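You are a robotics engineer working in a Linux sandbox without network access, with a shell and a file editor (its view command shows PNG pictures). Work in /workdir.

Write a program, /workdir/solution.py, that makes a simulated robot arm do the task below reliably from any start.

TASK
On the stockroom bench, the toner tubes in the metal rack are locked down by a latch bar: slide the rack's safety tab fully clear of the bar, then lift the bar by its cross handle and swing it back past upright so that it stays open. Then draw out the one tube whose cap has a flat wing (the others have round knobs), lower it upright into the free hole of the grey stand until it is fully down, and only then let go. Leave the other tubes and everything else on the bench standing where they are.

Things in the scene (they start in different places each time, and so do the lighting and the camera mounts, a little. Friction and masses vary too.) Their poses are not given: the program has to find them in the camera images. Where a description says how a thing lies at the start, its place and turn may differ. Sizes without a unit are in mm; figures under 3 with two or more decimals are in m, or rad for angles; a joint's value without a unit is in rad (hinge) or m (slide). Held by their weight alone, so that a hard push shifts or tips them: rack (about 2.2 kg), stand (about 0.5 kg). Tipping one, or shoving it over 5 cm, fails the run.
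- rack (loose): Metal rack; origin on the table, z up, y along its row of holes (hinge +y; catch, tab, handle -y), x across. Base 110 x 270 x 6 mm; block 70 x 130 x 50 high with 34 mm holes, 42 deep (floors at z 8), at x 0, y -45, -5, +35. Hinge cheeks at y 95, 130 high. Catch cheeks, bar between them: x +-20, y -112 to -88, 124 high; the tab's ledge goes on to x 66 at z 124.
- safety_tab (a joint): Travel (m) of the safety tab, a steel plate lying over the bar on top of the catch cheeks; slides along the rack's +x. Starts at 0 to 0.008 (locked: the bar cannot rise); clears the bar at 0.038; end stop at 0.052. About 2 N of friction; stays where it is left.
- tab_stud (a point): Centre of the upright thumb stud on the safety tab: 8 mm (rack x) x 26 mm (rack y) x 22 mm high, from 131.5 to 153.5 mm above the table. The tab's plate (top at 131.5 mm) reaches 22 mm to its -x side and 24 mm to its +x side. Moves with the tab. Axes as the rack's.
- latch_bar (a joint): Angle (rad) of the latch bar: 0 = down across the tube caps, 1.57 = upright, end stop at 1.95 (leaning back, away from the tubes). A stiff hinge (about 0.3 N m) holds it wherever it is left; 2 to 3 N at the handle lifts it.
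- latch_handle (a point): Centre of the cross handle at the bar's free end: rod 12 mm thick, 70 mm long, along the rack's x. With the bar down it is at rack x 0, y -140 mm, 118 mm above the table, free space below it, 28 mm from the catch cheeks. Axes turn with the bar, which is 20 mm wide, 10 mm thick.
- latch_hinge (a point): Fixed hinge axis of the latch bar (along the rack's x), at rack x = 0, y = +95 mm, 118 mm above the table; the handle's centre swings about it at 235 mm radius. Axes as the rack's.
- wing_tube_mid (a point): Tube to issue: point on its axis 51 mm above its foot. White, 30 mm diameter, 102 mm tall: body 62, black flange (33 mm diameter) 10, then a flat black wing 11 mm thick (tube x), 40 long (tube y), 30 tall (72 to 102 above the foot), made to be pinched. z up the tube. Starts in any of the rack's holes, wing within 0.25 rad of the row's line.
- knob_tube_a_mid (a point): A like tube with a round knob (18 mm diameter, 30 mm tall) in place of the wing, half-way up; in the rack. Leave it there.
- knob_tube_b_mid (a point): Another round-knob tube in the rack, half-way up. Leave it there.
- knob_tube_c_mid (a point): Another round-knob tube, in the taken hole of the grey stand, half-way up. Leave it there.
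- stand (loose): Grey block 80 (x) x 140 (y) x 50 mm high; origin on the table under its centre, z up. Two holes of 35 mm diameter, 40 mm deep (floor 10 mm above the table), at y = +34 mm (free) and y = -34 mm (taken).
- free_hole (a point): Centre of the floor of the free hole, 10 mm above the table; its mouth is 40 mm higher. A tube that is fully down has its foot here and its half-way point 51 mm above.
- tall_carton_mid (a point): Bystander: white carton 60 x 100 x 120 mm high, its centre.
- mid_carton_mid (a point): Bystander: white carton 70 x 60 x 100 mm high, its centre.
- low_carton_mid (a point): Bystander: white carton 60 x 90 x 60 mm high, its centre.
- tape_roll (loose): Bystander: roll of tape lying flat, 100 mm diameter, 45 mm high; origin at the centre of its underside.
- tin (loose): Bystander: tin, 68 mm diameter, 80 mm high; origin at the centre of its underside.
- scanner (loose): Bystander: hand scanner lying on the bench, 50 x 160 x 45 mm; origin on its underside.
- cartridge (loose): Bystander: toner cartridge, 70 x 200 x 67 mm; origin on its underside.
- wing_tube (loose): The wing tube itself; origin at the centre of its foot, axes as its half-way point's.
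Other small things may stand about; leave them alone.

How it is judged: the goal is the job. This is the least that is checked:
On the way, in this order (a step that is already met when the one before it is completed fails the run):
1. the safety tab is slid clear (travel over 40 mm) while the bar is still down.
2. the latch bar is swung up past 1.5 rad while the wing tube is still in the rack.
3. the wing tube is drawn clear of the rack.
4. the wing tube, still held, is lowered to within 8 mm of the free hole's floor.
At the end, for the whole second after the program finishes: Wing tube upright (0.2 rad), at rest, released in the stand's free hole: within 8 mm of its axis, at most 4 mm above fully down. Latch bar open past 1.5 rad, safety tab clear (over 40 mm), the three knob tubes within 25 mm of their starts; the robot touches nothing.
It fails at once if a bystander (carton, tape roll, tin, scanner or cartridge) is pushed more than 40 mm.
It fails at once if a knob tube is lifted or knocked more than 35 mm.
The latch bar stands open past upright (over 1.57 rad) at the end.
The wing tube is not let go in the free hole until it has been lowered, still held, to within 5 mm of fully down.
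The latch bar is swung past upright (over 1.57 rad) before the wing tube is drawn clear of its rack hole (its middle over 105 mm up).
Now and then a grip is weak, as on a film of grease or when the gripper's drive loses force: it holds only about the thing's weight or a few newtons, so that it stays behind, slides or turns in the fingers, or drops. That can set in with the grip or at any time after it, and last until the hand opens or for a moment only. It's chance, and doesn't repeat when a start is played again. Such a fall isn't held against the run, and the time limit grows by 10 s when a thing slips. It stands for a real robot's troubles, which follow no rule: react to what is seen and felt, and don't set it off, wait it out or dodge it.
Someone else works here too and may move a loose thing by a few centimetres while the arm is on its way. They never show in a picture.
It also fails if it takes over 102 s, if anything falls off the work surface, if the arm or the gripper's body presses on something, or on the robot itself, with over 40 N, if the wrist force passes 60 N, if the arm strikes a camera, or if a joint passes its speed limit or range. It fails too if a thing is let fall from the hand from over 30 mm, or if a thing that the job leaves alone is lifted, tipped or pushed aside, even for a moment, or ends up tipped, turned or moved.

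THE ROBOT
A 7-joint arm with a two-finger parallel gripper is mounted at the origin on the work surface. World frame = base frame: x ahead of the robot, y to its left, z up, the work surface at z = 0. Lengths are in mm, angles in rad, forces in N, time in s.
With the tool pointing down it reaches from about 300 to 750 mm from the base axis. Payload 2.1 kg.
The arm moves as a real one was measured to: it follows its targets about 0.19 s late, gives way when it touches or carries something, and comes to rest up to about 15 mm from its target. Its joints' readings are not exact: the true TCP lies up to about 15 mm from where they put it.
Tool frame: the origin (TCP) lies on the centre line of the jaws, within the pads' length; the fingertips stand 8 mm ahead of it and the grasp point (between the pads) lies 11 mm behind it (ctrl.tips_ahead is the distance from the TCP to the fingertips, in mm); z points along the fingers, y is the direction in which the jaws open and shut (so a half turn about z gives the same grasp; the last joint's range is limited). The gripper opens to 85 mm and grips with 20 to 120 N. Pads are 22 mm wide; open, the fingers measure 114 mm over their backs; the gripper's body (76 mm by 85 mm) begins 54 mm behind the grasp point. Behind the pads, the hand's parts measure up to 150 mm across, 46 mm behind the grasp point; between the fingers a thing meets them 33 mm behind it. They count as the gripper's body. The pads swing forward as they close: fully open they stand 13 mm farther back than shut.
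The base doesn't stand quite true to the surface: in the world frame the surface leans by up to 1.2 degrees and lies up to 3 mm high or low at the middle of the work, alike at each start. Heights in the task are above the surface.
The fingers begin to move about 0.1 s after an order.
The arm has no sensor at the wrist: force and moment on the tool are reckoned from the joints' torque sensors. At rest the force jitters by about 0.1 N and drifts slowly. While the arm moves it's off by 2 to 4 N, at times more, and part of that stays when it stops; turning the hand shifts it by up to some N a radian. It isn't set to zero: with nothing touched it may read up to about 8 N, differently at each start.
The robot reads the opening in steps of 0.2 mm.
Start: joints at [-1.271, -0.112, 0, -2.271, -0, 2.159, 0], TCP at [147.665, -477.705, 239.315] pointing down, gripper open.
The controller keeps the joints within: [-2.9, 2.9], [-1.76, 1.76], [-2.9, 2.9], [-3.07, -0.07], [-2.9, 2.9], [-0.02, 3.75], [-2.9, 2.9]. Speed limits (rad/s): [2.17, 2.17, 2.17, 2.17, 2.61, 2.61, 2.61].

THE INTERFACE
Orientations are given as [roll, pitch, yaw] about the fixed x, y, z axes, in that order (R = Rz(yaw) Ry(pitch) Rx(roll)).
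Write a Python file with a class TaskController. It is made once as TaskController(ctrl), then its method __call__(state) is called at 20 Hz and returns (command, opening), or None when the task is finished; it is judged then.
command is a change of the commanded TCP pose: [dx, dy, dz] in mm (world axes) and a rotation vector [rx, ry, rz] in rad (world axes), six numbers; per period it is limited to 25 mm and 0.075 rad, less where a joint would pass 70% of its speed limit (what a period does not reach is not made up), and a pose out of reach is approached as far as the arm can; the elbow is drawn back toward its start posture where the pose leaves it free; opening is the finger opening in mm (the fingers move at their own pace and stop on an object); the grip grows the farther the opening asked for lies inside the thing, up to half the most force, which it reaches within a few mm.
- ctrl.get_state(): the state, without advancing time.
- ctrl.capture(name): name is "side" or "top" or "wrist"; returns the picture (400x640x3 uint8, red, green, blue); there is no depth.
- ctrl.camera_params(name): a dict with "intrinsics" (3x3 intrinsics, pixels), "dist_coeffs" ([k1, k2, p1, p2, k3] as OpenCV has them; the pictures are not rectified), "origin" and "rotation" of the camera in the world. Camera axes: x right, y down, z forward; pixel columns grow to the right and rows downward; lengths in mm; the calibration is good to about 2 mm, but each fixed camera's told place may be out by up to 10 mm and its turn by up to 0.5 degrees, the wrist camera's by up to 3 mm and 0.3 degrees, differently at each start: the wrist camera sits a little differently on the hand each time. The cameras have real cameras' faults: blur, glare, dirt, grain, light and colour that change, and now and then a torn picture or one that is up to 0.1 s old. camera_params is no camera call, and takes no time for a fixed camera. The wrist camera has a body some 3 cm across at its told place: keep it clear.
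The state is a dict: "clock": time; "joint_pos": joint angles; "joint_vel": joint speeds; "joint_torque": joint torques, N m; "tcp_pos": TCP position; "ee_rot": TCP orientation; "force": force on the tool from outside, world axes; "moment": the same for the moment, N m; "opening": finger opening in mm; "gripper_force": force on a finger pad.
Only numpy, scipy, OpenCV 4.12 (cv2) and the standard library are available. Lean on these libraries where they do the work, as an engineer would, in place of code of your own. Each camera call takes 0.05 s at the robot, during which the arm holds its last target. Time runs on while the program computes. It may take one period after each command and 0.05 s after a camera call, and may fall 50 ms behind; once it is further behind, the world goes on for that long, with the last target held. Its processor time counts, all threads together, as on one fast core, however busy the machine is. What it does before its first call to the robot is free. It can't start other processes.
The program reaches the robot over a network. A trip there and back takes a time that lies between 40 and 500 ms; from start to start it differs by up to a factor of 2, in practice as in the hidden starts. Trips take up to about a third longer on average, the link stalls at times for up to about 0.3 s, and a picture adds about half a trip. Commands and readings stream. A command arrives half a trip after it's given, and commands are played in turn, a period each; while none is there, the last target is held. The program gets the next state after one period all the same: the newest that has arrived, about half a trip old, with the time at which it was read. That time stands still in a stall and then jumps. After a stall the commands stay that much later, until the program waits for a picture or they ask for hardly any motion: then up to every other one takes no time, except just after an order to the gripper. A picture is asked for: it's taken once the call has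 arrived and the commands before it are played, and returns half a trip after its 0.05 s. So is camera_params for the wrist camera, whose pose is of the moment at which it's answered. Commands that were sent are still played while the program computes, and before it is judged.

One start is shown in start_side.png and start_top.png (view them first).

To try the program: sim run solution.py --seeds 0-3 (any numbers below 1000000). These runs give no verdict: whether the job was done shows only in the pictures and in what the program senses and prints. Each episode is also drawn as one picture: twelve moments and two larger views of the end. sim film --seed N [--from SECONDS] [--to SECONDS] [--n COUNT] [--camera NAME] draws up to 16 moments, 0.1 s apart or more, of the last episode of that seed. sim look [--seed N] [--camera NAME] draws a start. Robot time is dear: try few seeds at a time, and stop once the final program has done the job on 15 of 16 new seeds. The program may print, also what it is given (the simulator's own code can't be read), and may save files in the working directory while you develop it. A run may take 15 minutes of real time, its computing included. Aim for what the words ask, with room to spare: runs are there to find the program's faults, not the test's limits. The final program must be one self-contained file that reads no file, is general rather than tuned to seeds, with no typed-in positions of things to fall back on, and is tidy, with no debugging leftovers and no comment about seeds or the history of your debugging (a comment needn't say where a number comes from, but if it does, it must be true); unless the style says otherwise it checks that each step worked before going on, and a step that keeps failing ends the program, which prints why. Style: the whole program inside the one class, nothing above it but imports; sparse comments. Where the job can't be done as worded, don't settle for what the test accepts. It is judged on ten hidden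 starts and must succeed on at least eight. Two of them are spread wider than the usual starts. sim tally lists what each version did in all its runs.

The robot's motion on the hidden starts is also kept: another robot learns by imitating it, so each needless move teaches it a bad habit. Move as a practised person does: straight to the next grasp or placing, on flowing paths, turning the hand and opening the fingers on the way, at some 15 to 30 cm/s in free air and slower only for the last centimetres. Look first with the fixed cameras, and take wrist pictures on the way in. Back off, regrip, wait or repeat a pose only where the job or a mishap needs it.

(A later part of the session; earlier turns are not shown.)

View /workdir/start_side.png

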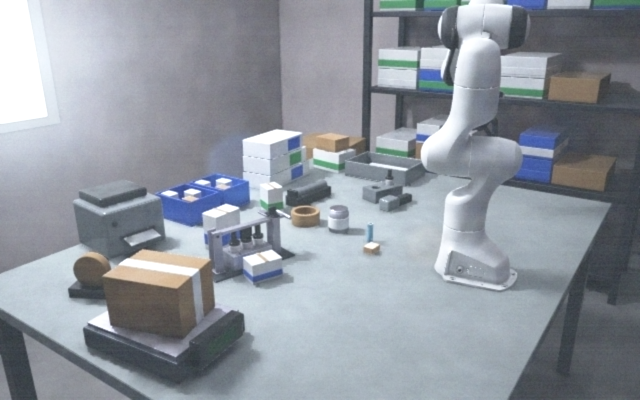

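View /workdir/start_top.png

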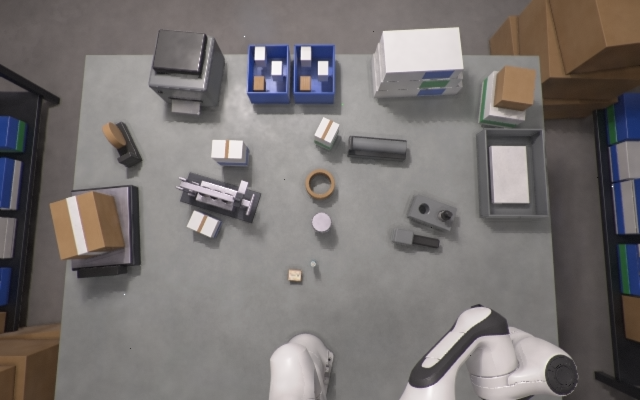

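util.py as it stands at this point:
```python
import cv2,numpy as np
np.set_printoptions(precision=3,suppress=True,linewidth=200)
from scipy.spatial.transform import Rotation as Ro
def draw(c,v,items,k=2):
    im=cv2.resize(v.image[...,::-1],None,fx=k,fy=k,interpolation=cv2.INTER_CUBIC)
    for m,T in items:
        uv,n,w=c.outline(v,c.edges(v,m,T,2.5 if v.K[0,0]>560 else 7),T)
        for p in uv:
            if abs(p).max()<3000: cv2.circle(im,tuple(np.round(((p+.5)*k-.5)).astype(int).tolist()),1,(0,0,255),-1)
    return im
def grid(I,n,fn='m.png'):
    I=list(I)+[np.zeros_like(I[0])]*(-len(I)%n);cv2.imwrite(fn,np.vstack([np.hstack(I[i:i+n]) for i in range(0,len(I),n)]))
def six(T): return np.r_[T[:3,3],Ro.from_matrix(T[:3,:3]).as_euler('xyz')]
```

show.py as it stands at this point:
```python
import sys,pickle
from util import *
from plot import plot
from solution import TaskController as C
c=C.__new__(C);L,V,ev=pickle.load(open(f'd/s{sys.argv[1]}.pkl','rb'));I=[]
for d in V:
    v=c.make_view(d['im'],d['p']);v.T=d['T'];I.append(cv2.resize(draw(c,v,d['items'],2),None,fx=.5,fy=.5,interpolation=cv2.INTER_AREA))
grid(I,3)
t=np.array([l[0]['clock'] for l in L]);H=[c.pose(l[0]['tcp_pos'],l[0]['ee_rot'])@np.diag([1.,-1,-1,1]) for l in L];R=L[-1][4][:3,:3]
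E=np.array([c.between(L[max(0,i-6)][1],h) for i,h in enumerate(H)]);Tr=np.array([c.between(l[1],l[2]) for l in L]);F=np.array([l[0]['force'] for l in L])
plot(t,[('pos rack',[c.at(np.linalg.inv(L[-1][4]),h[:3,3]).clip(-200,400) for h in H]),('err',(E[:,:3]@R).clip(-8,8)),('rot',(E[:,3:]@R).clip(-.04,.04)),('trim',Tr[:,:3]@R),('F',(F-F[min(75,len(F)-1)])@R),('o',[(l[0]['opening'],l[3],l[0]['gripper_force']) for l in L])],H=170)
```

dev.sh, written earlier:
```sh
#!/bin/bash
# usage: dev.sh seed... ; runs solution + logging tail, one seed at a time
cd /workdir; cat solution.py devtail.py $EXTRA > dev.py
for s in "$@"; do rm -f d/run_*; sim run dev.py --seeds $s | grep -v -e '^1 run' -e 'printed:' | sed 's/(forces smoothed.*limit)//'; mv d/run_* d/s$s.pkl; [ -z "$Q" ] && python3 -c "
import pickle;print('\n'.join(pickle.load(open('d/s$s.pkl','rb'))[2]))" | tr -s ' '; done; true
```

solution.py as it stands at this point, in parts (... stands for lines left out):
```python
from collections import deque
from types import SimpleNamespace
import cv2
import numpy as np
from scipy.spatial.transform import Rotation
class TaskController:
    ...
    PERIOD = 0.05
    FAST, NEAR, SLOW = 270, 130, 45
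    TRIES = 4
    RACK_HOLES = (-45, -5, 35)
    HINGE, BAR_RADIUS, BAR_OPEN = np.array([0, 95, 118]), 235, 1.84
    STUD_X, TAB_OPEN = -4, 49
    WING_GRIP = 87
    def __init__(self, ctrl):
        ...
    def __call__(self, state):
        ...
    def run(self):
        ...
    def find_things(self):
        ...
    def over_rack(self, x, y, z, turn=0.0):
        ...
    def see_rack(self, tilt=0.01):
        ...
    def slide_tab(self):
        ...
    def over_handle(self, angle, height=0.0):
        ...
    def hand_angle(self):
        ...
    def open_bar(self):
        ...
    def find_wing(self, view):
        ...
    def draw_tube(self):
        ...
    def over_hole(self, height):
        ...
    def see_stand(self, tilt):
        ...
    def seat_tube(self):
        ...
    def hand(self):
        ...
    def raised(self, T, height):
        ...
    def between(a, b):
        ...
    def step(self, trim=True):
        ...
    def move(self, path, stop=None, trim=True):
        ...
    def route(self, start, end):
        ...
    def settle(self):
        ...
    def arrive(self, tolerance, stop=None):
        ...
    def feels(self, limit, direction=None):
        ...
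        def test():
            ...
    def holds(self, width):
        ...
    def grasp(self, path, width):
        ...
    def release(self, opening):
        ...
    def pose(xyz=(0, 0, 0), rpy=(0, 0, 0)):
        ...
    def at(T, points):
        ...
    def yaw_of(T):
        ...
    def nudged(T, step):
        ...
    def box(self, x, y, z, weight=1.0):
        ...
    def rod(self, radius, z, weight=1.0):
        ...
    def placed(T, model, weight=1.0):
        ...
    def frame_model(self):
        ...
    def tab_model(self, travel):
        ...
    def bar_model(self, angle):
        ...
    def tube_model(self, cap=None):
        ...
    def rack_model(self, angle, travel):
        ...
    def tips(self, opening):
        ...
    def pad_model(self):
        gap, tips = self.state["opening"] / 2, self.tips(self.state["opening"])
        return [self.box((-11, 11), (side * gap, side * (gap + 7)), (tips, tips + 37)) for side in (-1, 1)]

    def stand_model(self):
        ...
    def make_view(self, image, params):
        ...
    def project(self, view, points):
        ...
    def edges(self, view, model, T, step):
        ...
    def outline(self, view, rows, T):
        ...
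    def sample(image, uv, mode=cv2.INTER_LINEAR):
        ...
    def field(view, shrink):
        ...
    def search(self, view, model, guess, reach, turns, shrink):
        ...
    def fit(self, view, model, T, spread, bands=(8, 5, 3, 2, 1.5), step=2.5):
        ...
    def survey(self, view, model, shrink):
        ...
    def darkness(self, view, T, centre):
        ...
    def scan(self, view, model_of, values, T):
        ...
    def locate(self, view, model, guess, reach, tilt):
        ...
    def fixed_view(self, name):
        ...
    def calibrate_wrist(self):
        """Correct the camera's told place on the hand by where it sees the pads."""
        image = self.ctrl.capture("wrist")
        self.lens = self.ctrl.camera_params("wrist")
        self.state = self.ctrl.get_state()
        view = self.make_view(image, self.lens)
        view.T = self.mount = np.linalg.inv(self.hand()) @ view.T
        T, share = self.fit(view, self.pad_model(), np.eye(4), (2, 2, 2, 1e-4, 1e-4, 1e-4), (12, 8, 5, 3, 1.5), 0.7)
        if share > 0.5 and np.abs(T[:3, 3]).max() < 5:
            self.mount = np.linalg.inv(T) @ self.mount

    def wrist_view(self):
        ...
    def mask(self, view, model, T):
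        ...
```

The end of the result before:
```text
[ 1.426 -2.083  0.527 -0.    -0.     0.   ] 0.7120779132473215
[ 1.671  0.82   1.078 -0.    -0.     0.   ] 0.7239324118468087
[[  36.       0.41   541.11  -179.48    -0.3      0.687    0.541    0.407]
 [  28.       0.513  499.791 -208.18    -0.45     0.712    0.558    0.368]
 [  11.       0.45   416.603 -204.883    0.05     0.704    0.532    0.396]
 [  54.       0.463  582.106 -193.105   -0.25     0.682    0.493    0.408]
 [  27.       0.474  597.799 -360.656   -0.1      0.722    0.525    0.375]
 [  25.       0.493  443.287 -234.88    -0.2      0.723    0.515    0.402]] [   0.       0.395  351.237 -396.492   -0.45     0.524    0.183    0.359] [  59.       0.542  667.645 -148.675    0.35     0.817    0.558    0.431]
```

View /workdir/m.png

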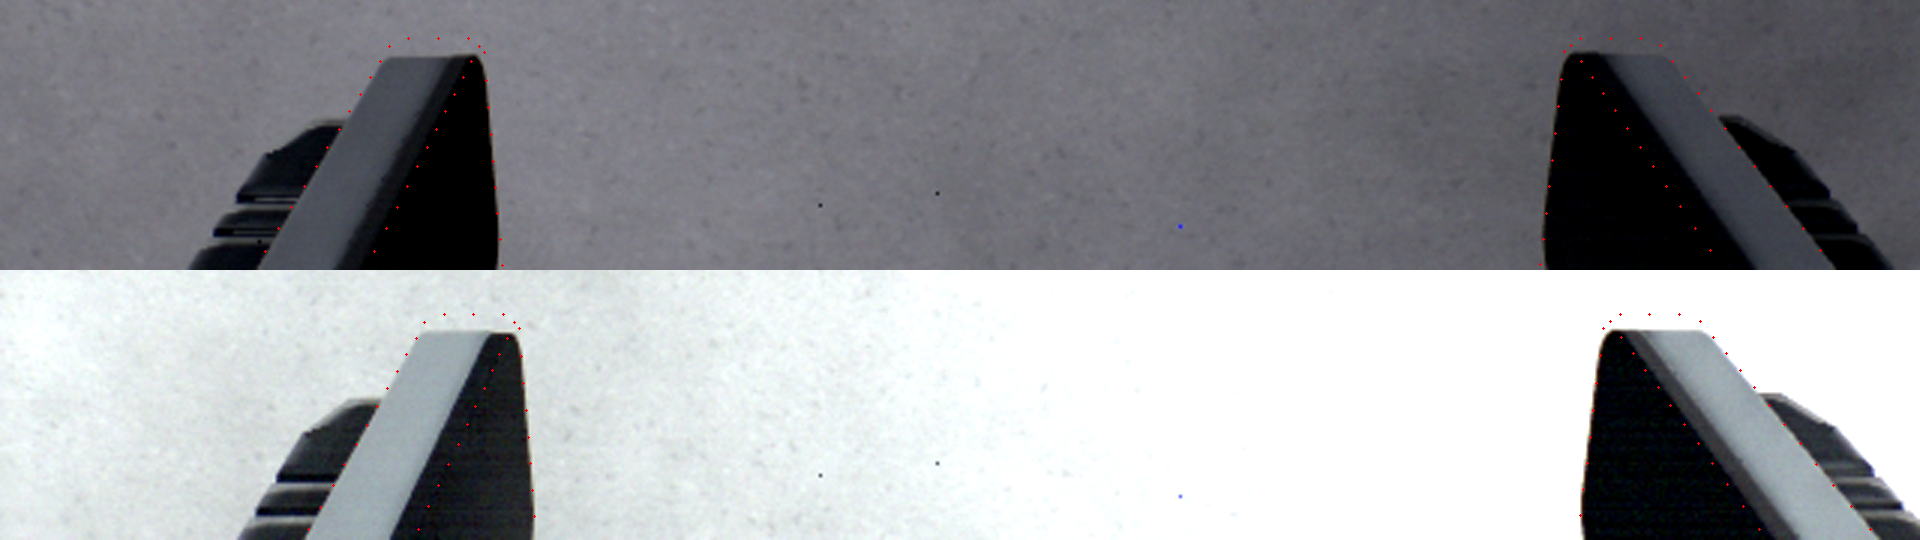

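```bash
cd /workdir; mkdir -p wr; for s in $(seq 0 39); do f=$(sim look --seed $s --camera wrist | awk '{print $2}'); mv $f wr/$s.png; done
python3 - <<'E'
s=open('solution.py').read()
s=s.replace("""        return [self.box((-11, 11), (side * gap, side * (gap + 7)), (tips, tips + 37)) for side in (-1, 1)]""","""        return [self.box((-half, half), (side * gap, side * (gap + 7)), (tips + corner, tips + top))
                for side in (-1, 1) for half, corner, top in ((11, 3, 37), (9.5, 0, 3))]""")
open('solution.py','w').write(s)
E
cat > t6.py <<'E'
import pickle,time,glob
from util import *
from types import SimpleNamespace as N
from solution import TaskController as C
c=C.__new__(C);c.ctrl=N(tips_ahead=8)
d=pickle.load(open(sorted(glob.glob('d/p0*'))[0],'rb'));c.state=d['st'];I=[];o=[]
for s in range(40):
    v=c.make_view(cv2.imread(f'wr/{s}.png')[...,::-1].copy(),d['wrist'][1]);v.T=np.linalg.inv(c.hand())@v.T
    G=c.search(v,c.pad_model(),np.eye(4),5,[0],2)[0][1]
    T,q=c.fit(v,c.pad_model(),G,(2,2,2,1e-4,1e-4,1e-4),(5,3,1.5),.7);o.append([*T[:3,3],q]);I.append(draw(c,v,[(c.pad_model(),T)],1)[310:])
o=np.array(o);print(o.T,o.mean(0),o.std(0));grid(I,3)
E
python3 t6.py
```

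View /workdir/m.png

```text
[[ 1.643  1.425  2.552 -0.108 -1.961 -1.89   0.364  0.074  1.089  0.307  0.648  2.6   -0.567  0.368  1.7   -0.186  1.928 -1.44   2.     1.083  0.201 -0.662  1.472  0.88  -1.955  1.742  2.617  0.019
  -0.933  1.925  2.239 -1.135  0.057 -2.5    2.113  0.693 -1.01  -0.206  1.78  -0.763]
 [ 0.833 -2.074  0.318 -0.042  0.836  0.535  0.97  -0.976 -1.161  1.2   -0.815  0.638 -0.192  1.43   0.768 -2.728 -0.572 -0.6    0.338 -1.842  0.171  0.023  0.433  0.204 -2.224 -1.764 -0.7    1.579
  -1.391  0.461  0.159  2.014 -0.461 -0.176 -1.279  1.666  1.959 -0.236  0.452  1.326]
 [ 1.011  0.452 -0.281  1.244  0.729 -1.265  1.759  0.793  0.622  0.574  0.943 -0.793  1.295  1.209  0.075  1.573  1.388  1.788  1.99  -0.713  0.709  0.558 -1.317  2.468 -1.43  -0.318  0.739 -0.878
  -1.372  0.673 -1.852  0.22   1.113 -0.773  0.397  0.451  0.318  0.406  0.799 -0.406]
 [ 0.651  0.616  0.67   0.649  0.443  0.608  0.729  0.634  0.603  0.691  0.432  0.593  0.724  0.647  0.722  0.634  0.607  0.607  0.653  0.603  0.71   0.66   0.744  0.607  0.799  0.728  0.622  0.67
   0.688  0.682  0.733  0.615  0.646  0.646  0.639  0.453  0.452  0.462  0.641  0.725]] [ 0.455 -0.023  0.372  0.636] [1.391 1.164 1.022 0.085]
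```

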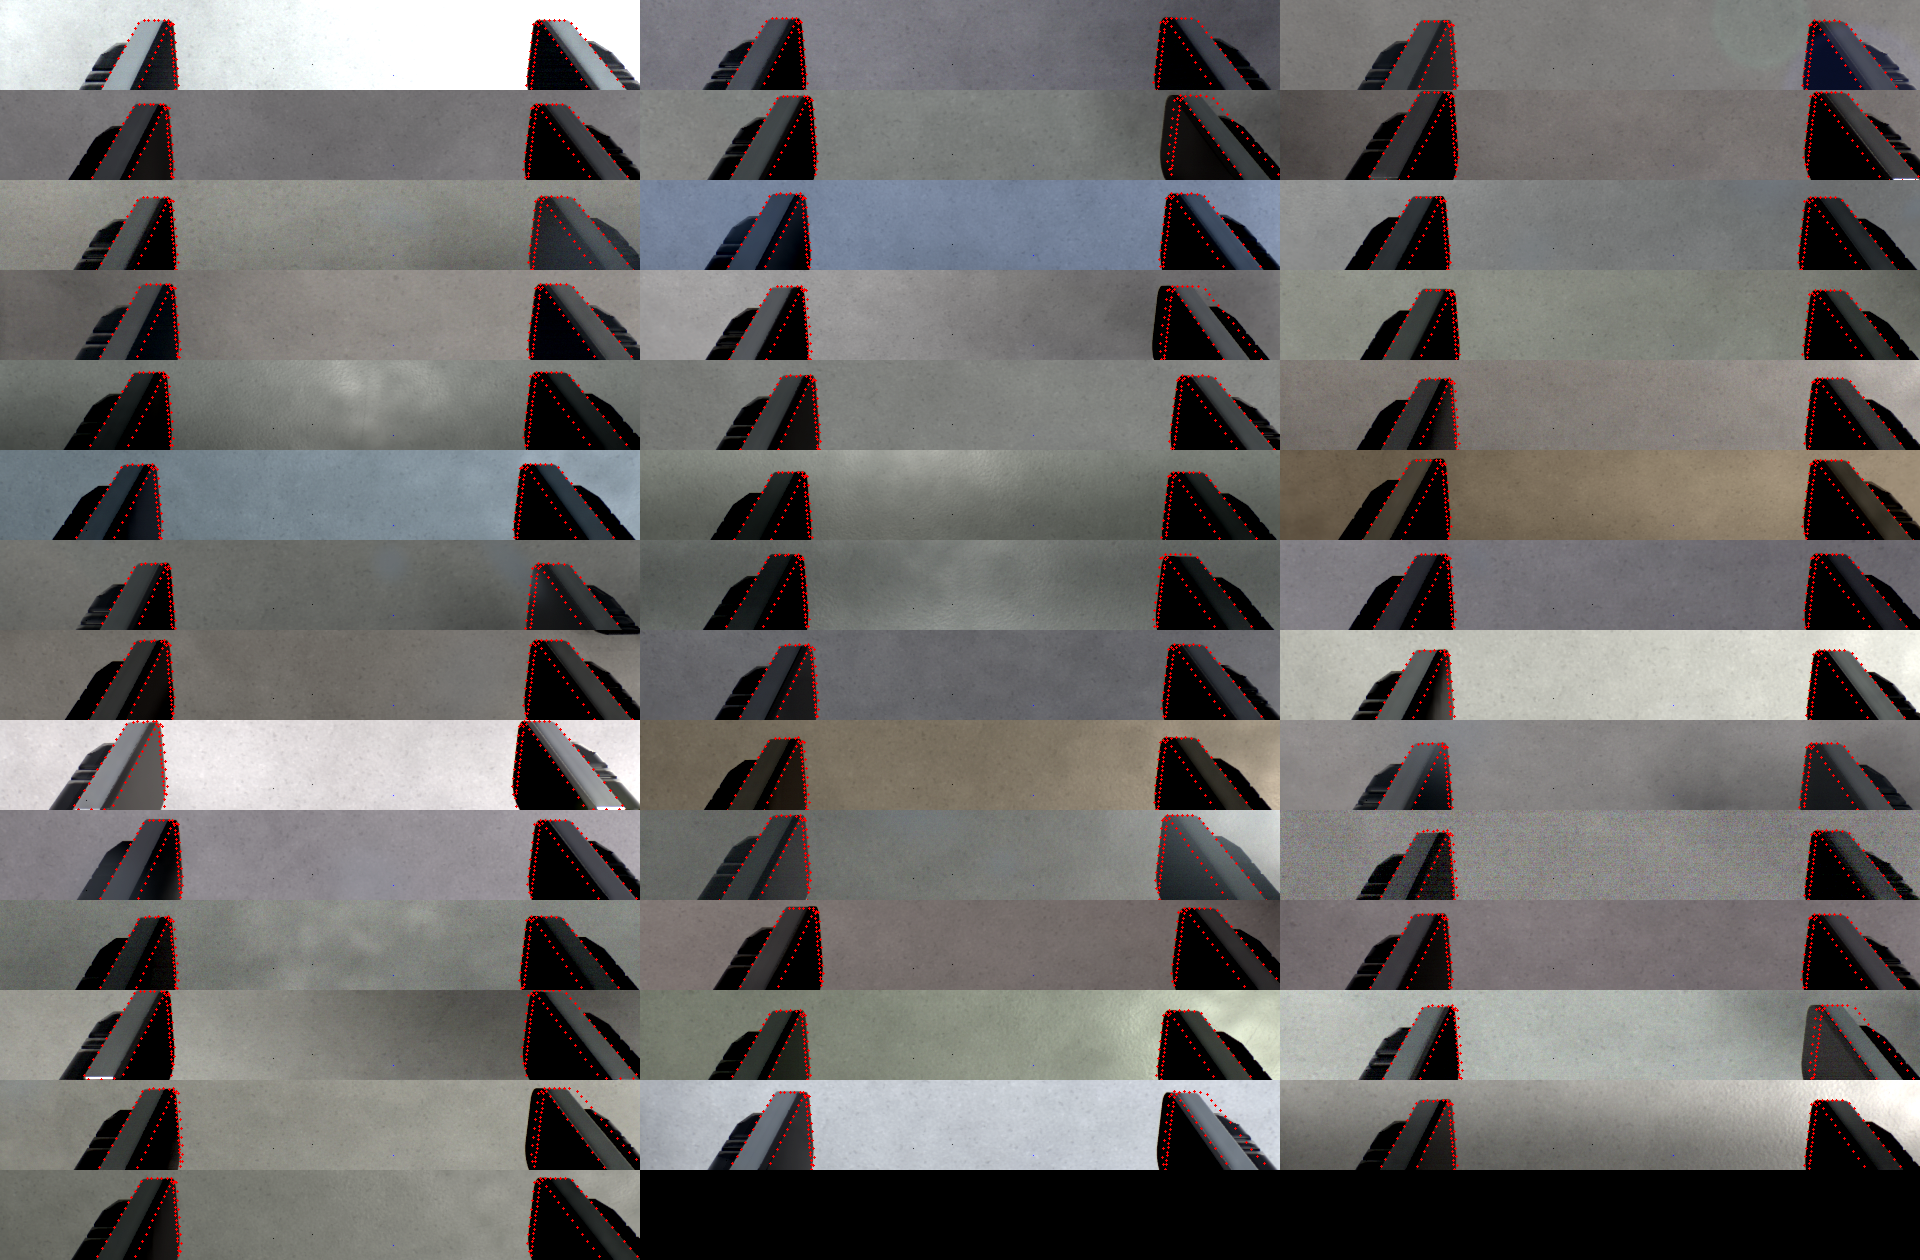

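```bash
cd /workdir; python3 - <<'E'
s=open('solution.py').read()
s=s.replace("""        T, share = self.fit(view, self.pad_model(), np.eye(4), (2, 2, 2, 1e-4, 1e-4, 1e-4), (12, 8, 5, 3, 1.5), 0.7)
""","""        found = [self.search(view, self.pad_model(), self.pose((0, 0, z)), 5, [0], 2)[0] for z in (-3, -1.5, 0, 1.5, 3)]
        T, share = self.fit(view, self.pad_model(), max(found, key=lambda f: f[0])[1], (2, 2, 2, 1e-4, 1e-4, 1e-4), (4, 2, 1.5), 0.7)
""")
open('solution.py','w').write(s)
E
./dev.sh 1; python3 show.py 1
```

View /workdir/m.png

View /workdir/m2.png

```text
seed 1: ran (39.58 s, 1.12 s of it while the program computed)
  peaks : {'wrist_N': 12.57, 'joint_speed': 0.29}
    Done: the latch is open and the wing tube stands in the free hole.
seed 1 drawn, picture: /workdir/pics/film_4_1.png
0.75 fit [-0.461 -0.173 1.882 -0. -0. 0. ] 0.62
4.37 locate [504.516 112.02 0.771 -0.018 -0.029 0.319] d [ 18.606 -19.656 0.771] q 0.89 cpu 0.21
4.37 scan [2. 0.392]
6.27 grasp 8 True 6.6 61N [ 0.167 -1.542 -1.007 0.003 -0. 0.008]
8.42 release 6.6 [ 42.747 -99.209 144.427 0.001 0.002 1.577]
10.17 locate [501.313 114.747 -0.457 -0.026 -0.026 0.337] d [-3.203 2.727 -1.228] q 0.79 cpu 0.06
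10.17 scan [40. 0.135]
12.92 grasp 8 True 6.4 63N [ 0.083 -2.827 1.415 -0.005 0. -0.001]
13.62 release 6.4 [ 44.031 -99.946 147.408 -0.008 0.002 1.57 ]
15.32 locate [501.613 113.796 0.214 -0.029 -0.029 0.339] d [ 0.3 -0.951 0.671] q 0.81 cpu 0.06
15.32 scan [47. 0.141]
17.91 grasp 70 True 68.1 67N [ 0.308 -0.399 1.452 -0.005 0. 0.003]
21.87 release 68.1 [ 6.902 146.659 348.303 -0.038 0.009 1.579]
24.05 locate [488.03 167.904 0.833 -0.021 -0.037 0.342] d [-13.583 54.108 0.619] q 0.83 cpu 0.41
24.05 wing [ 0.067 38.277 8.065 -0. 0. -0. ] [ 0.072 0.016 -0.041]
26.89 grasp 11 True 10.0 60N [ 0.443 0.606 0.962 0.002 -0. -0.001]
30.57 fit [ 0.023 3.046 1.186 0.004 -0.002 0. ] 0.89
30.57 locate [ 575.4 -245.978 9.652 0.002 -0.017 -0.229] d [ 17.19 -22.088 9.652] q 0.90 cpu 0.09
32.03 fit [-0.064 2.996 1.028 0.003 -0.001 -0. ] 0.86
32.03 locate [ 576.615 -246.435 9.867 -0.004 -0.02 -0.237] d [ 1.215 -0.457 0.215] q 0.79 cpu 0.02
36.58 release 10.3 [-0.002 33.931 8.418 0.001 0.001 0.579]
```

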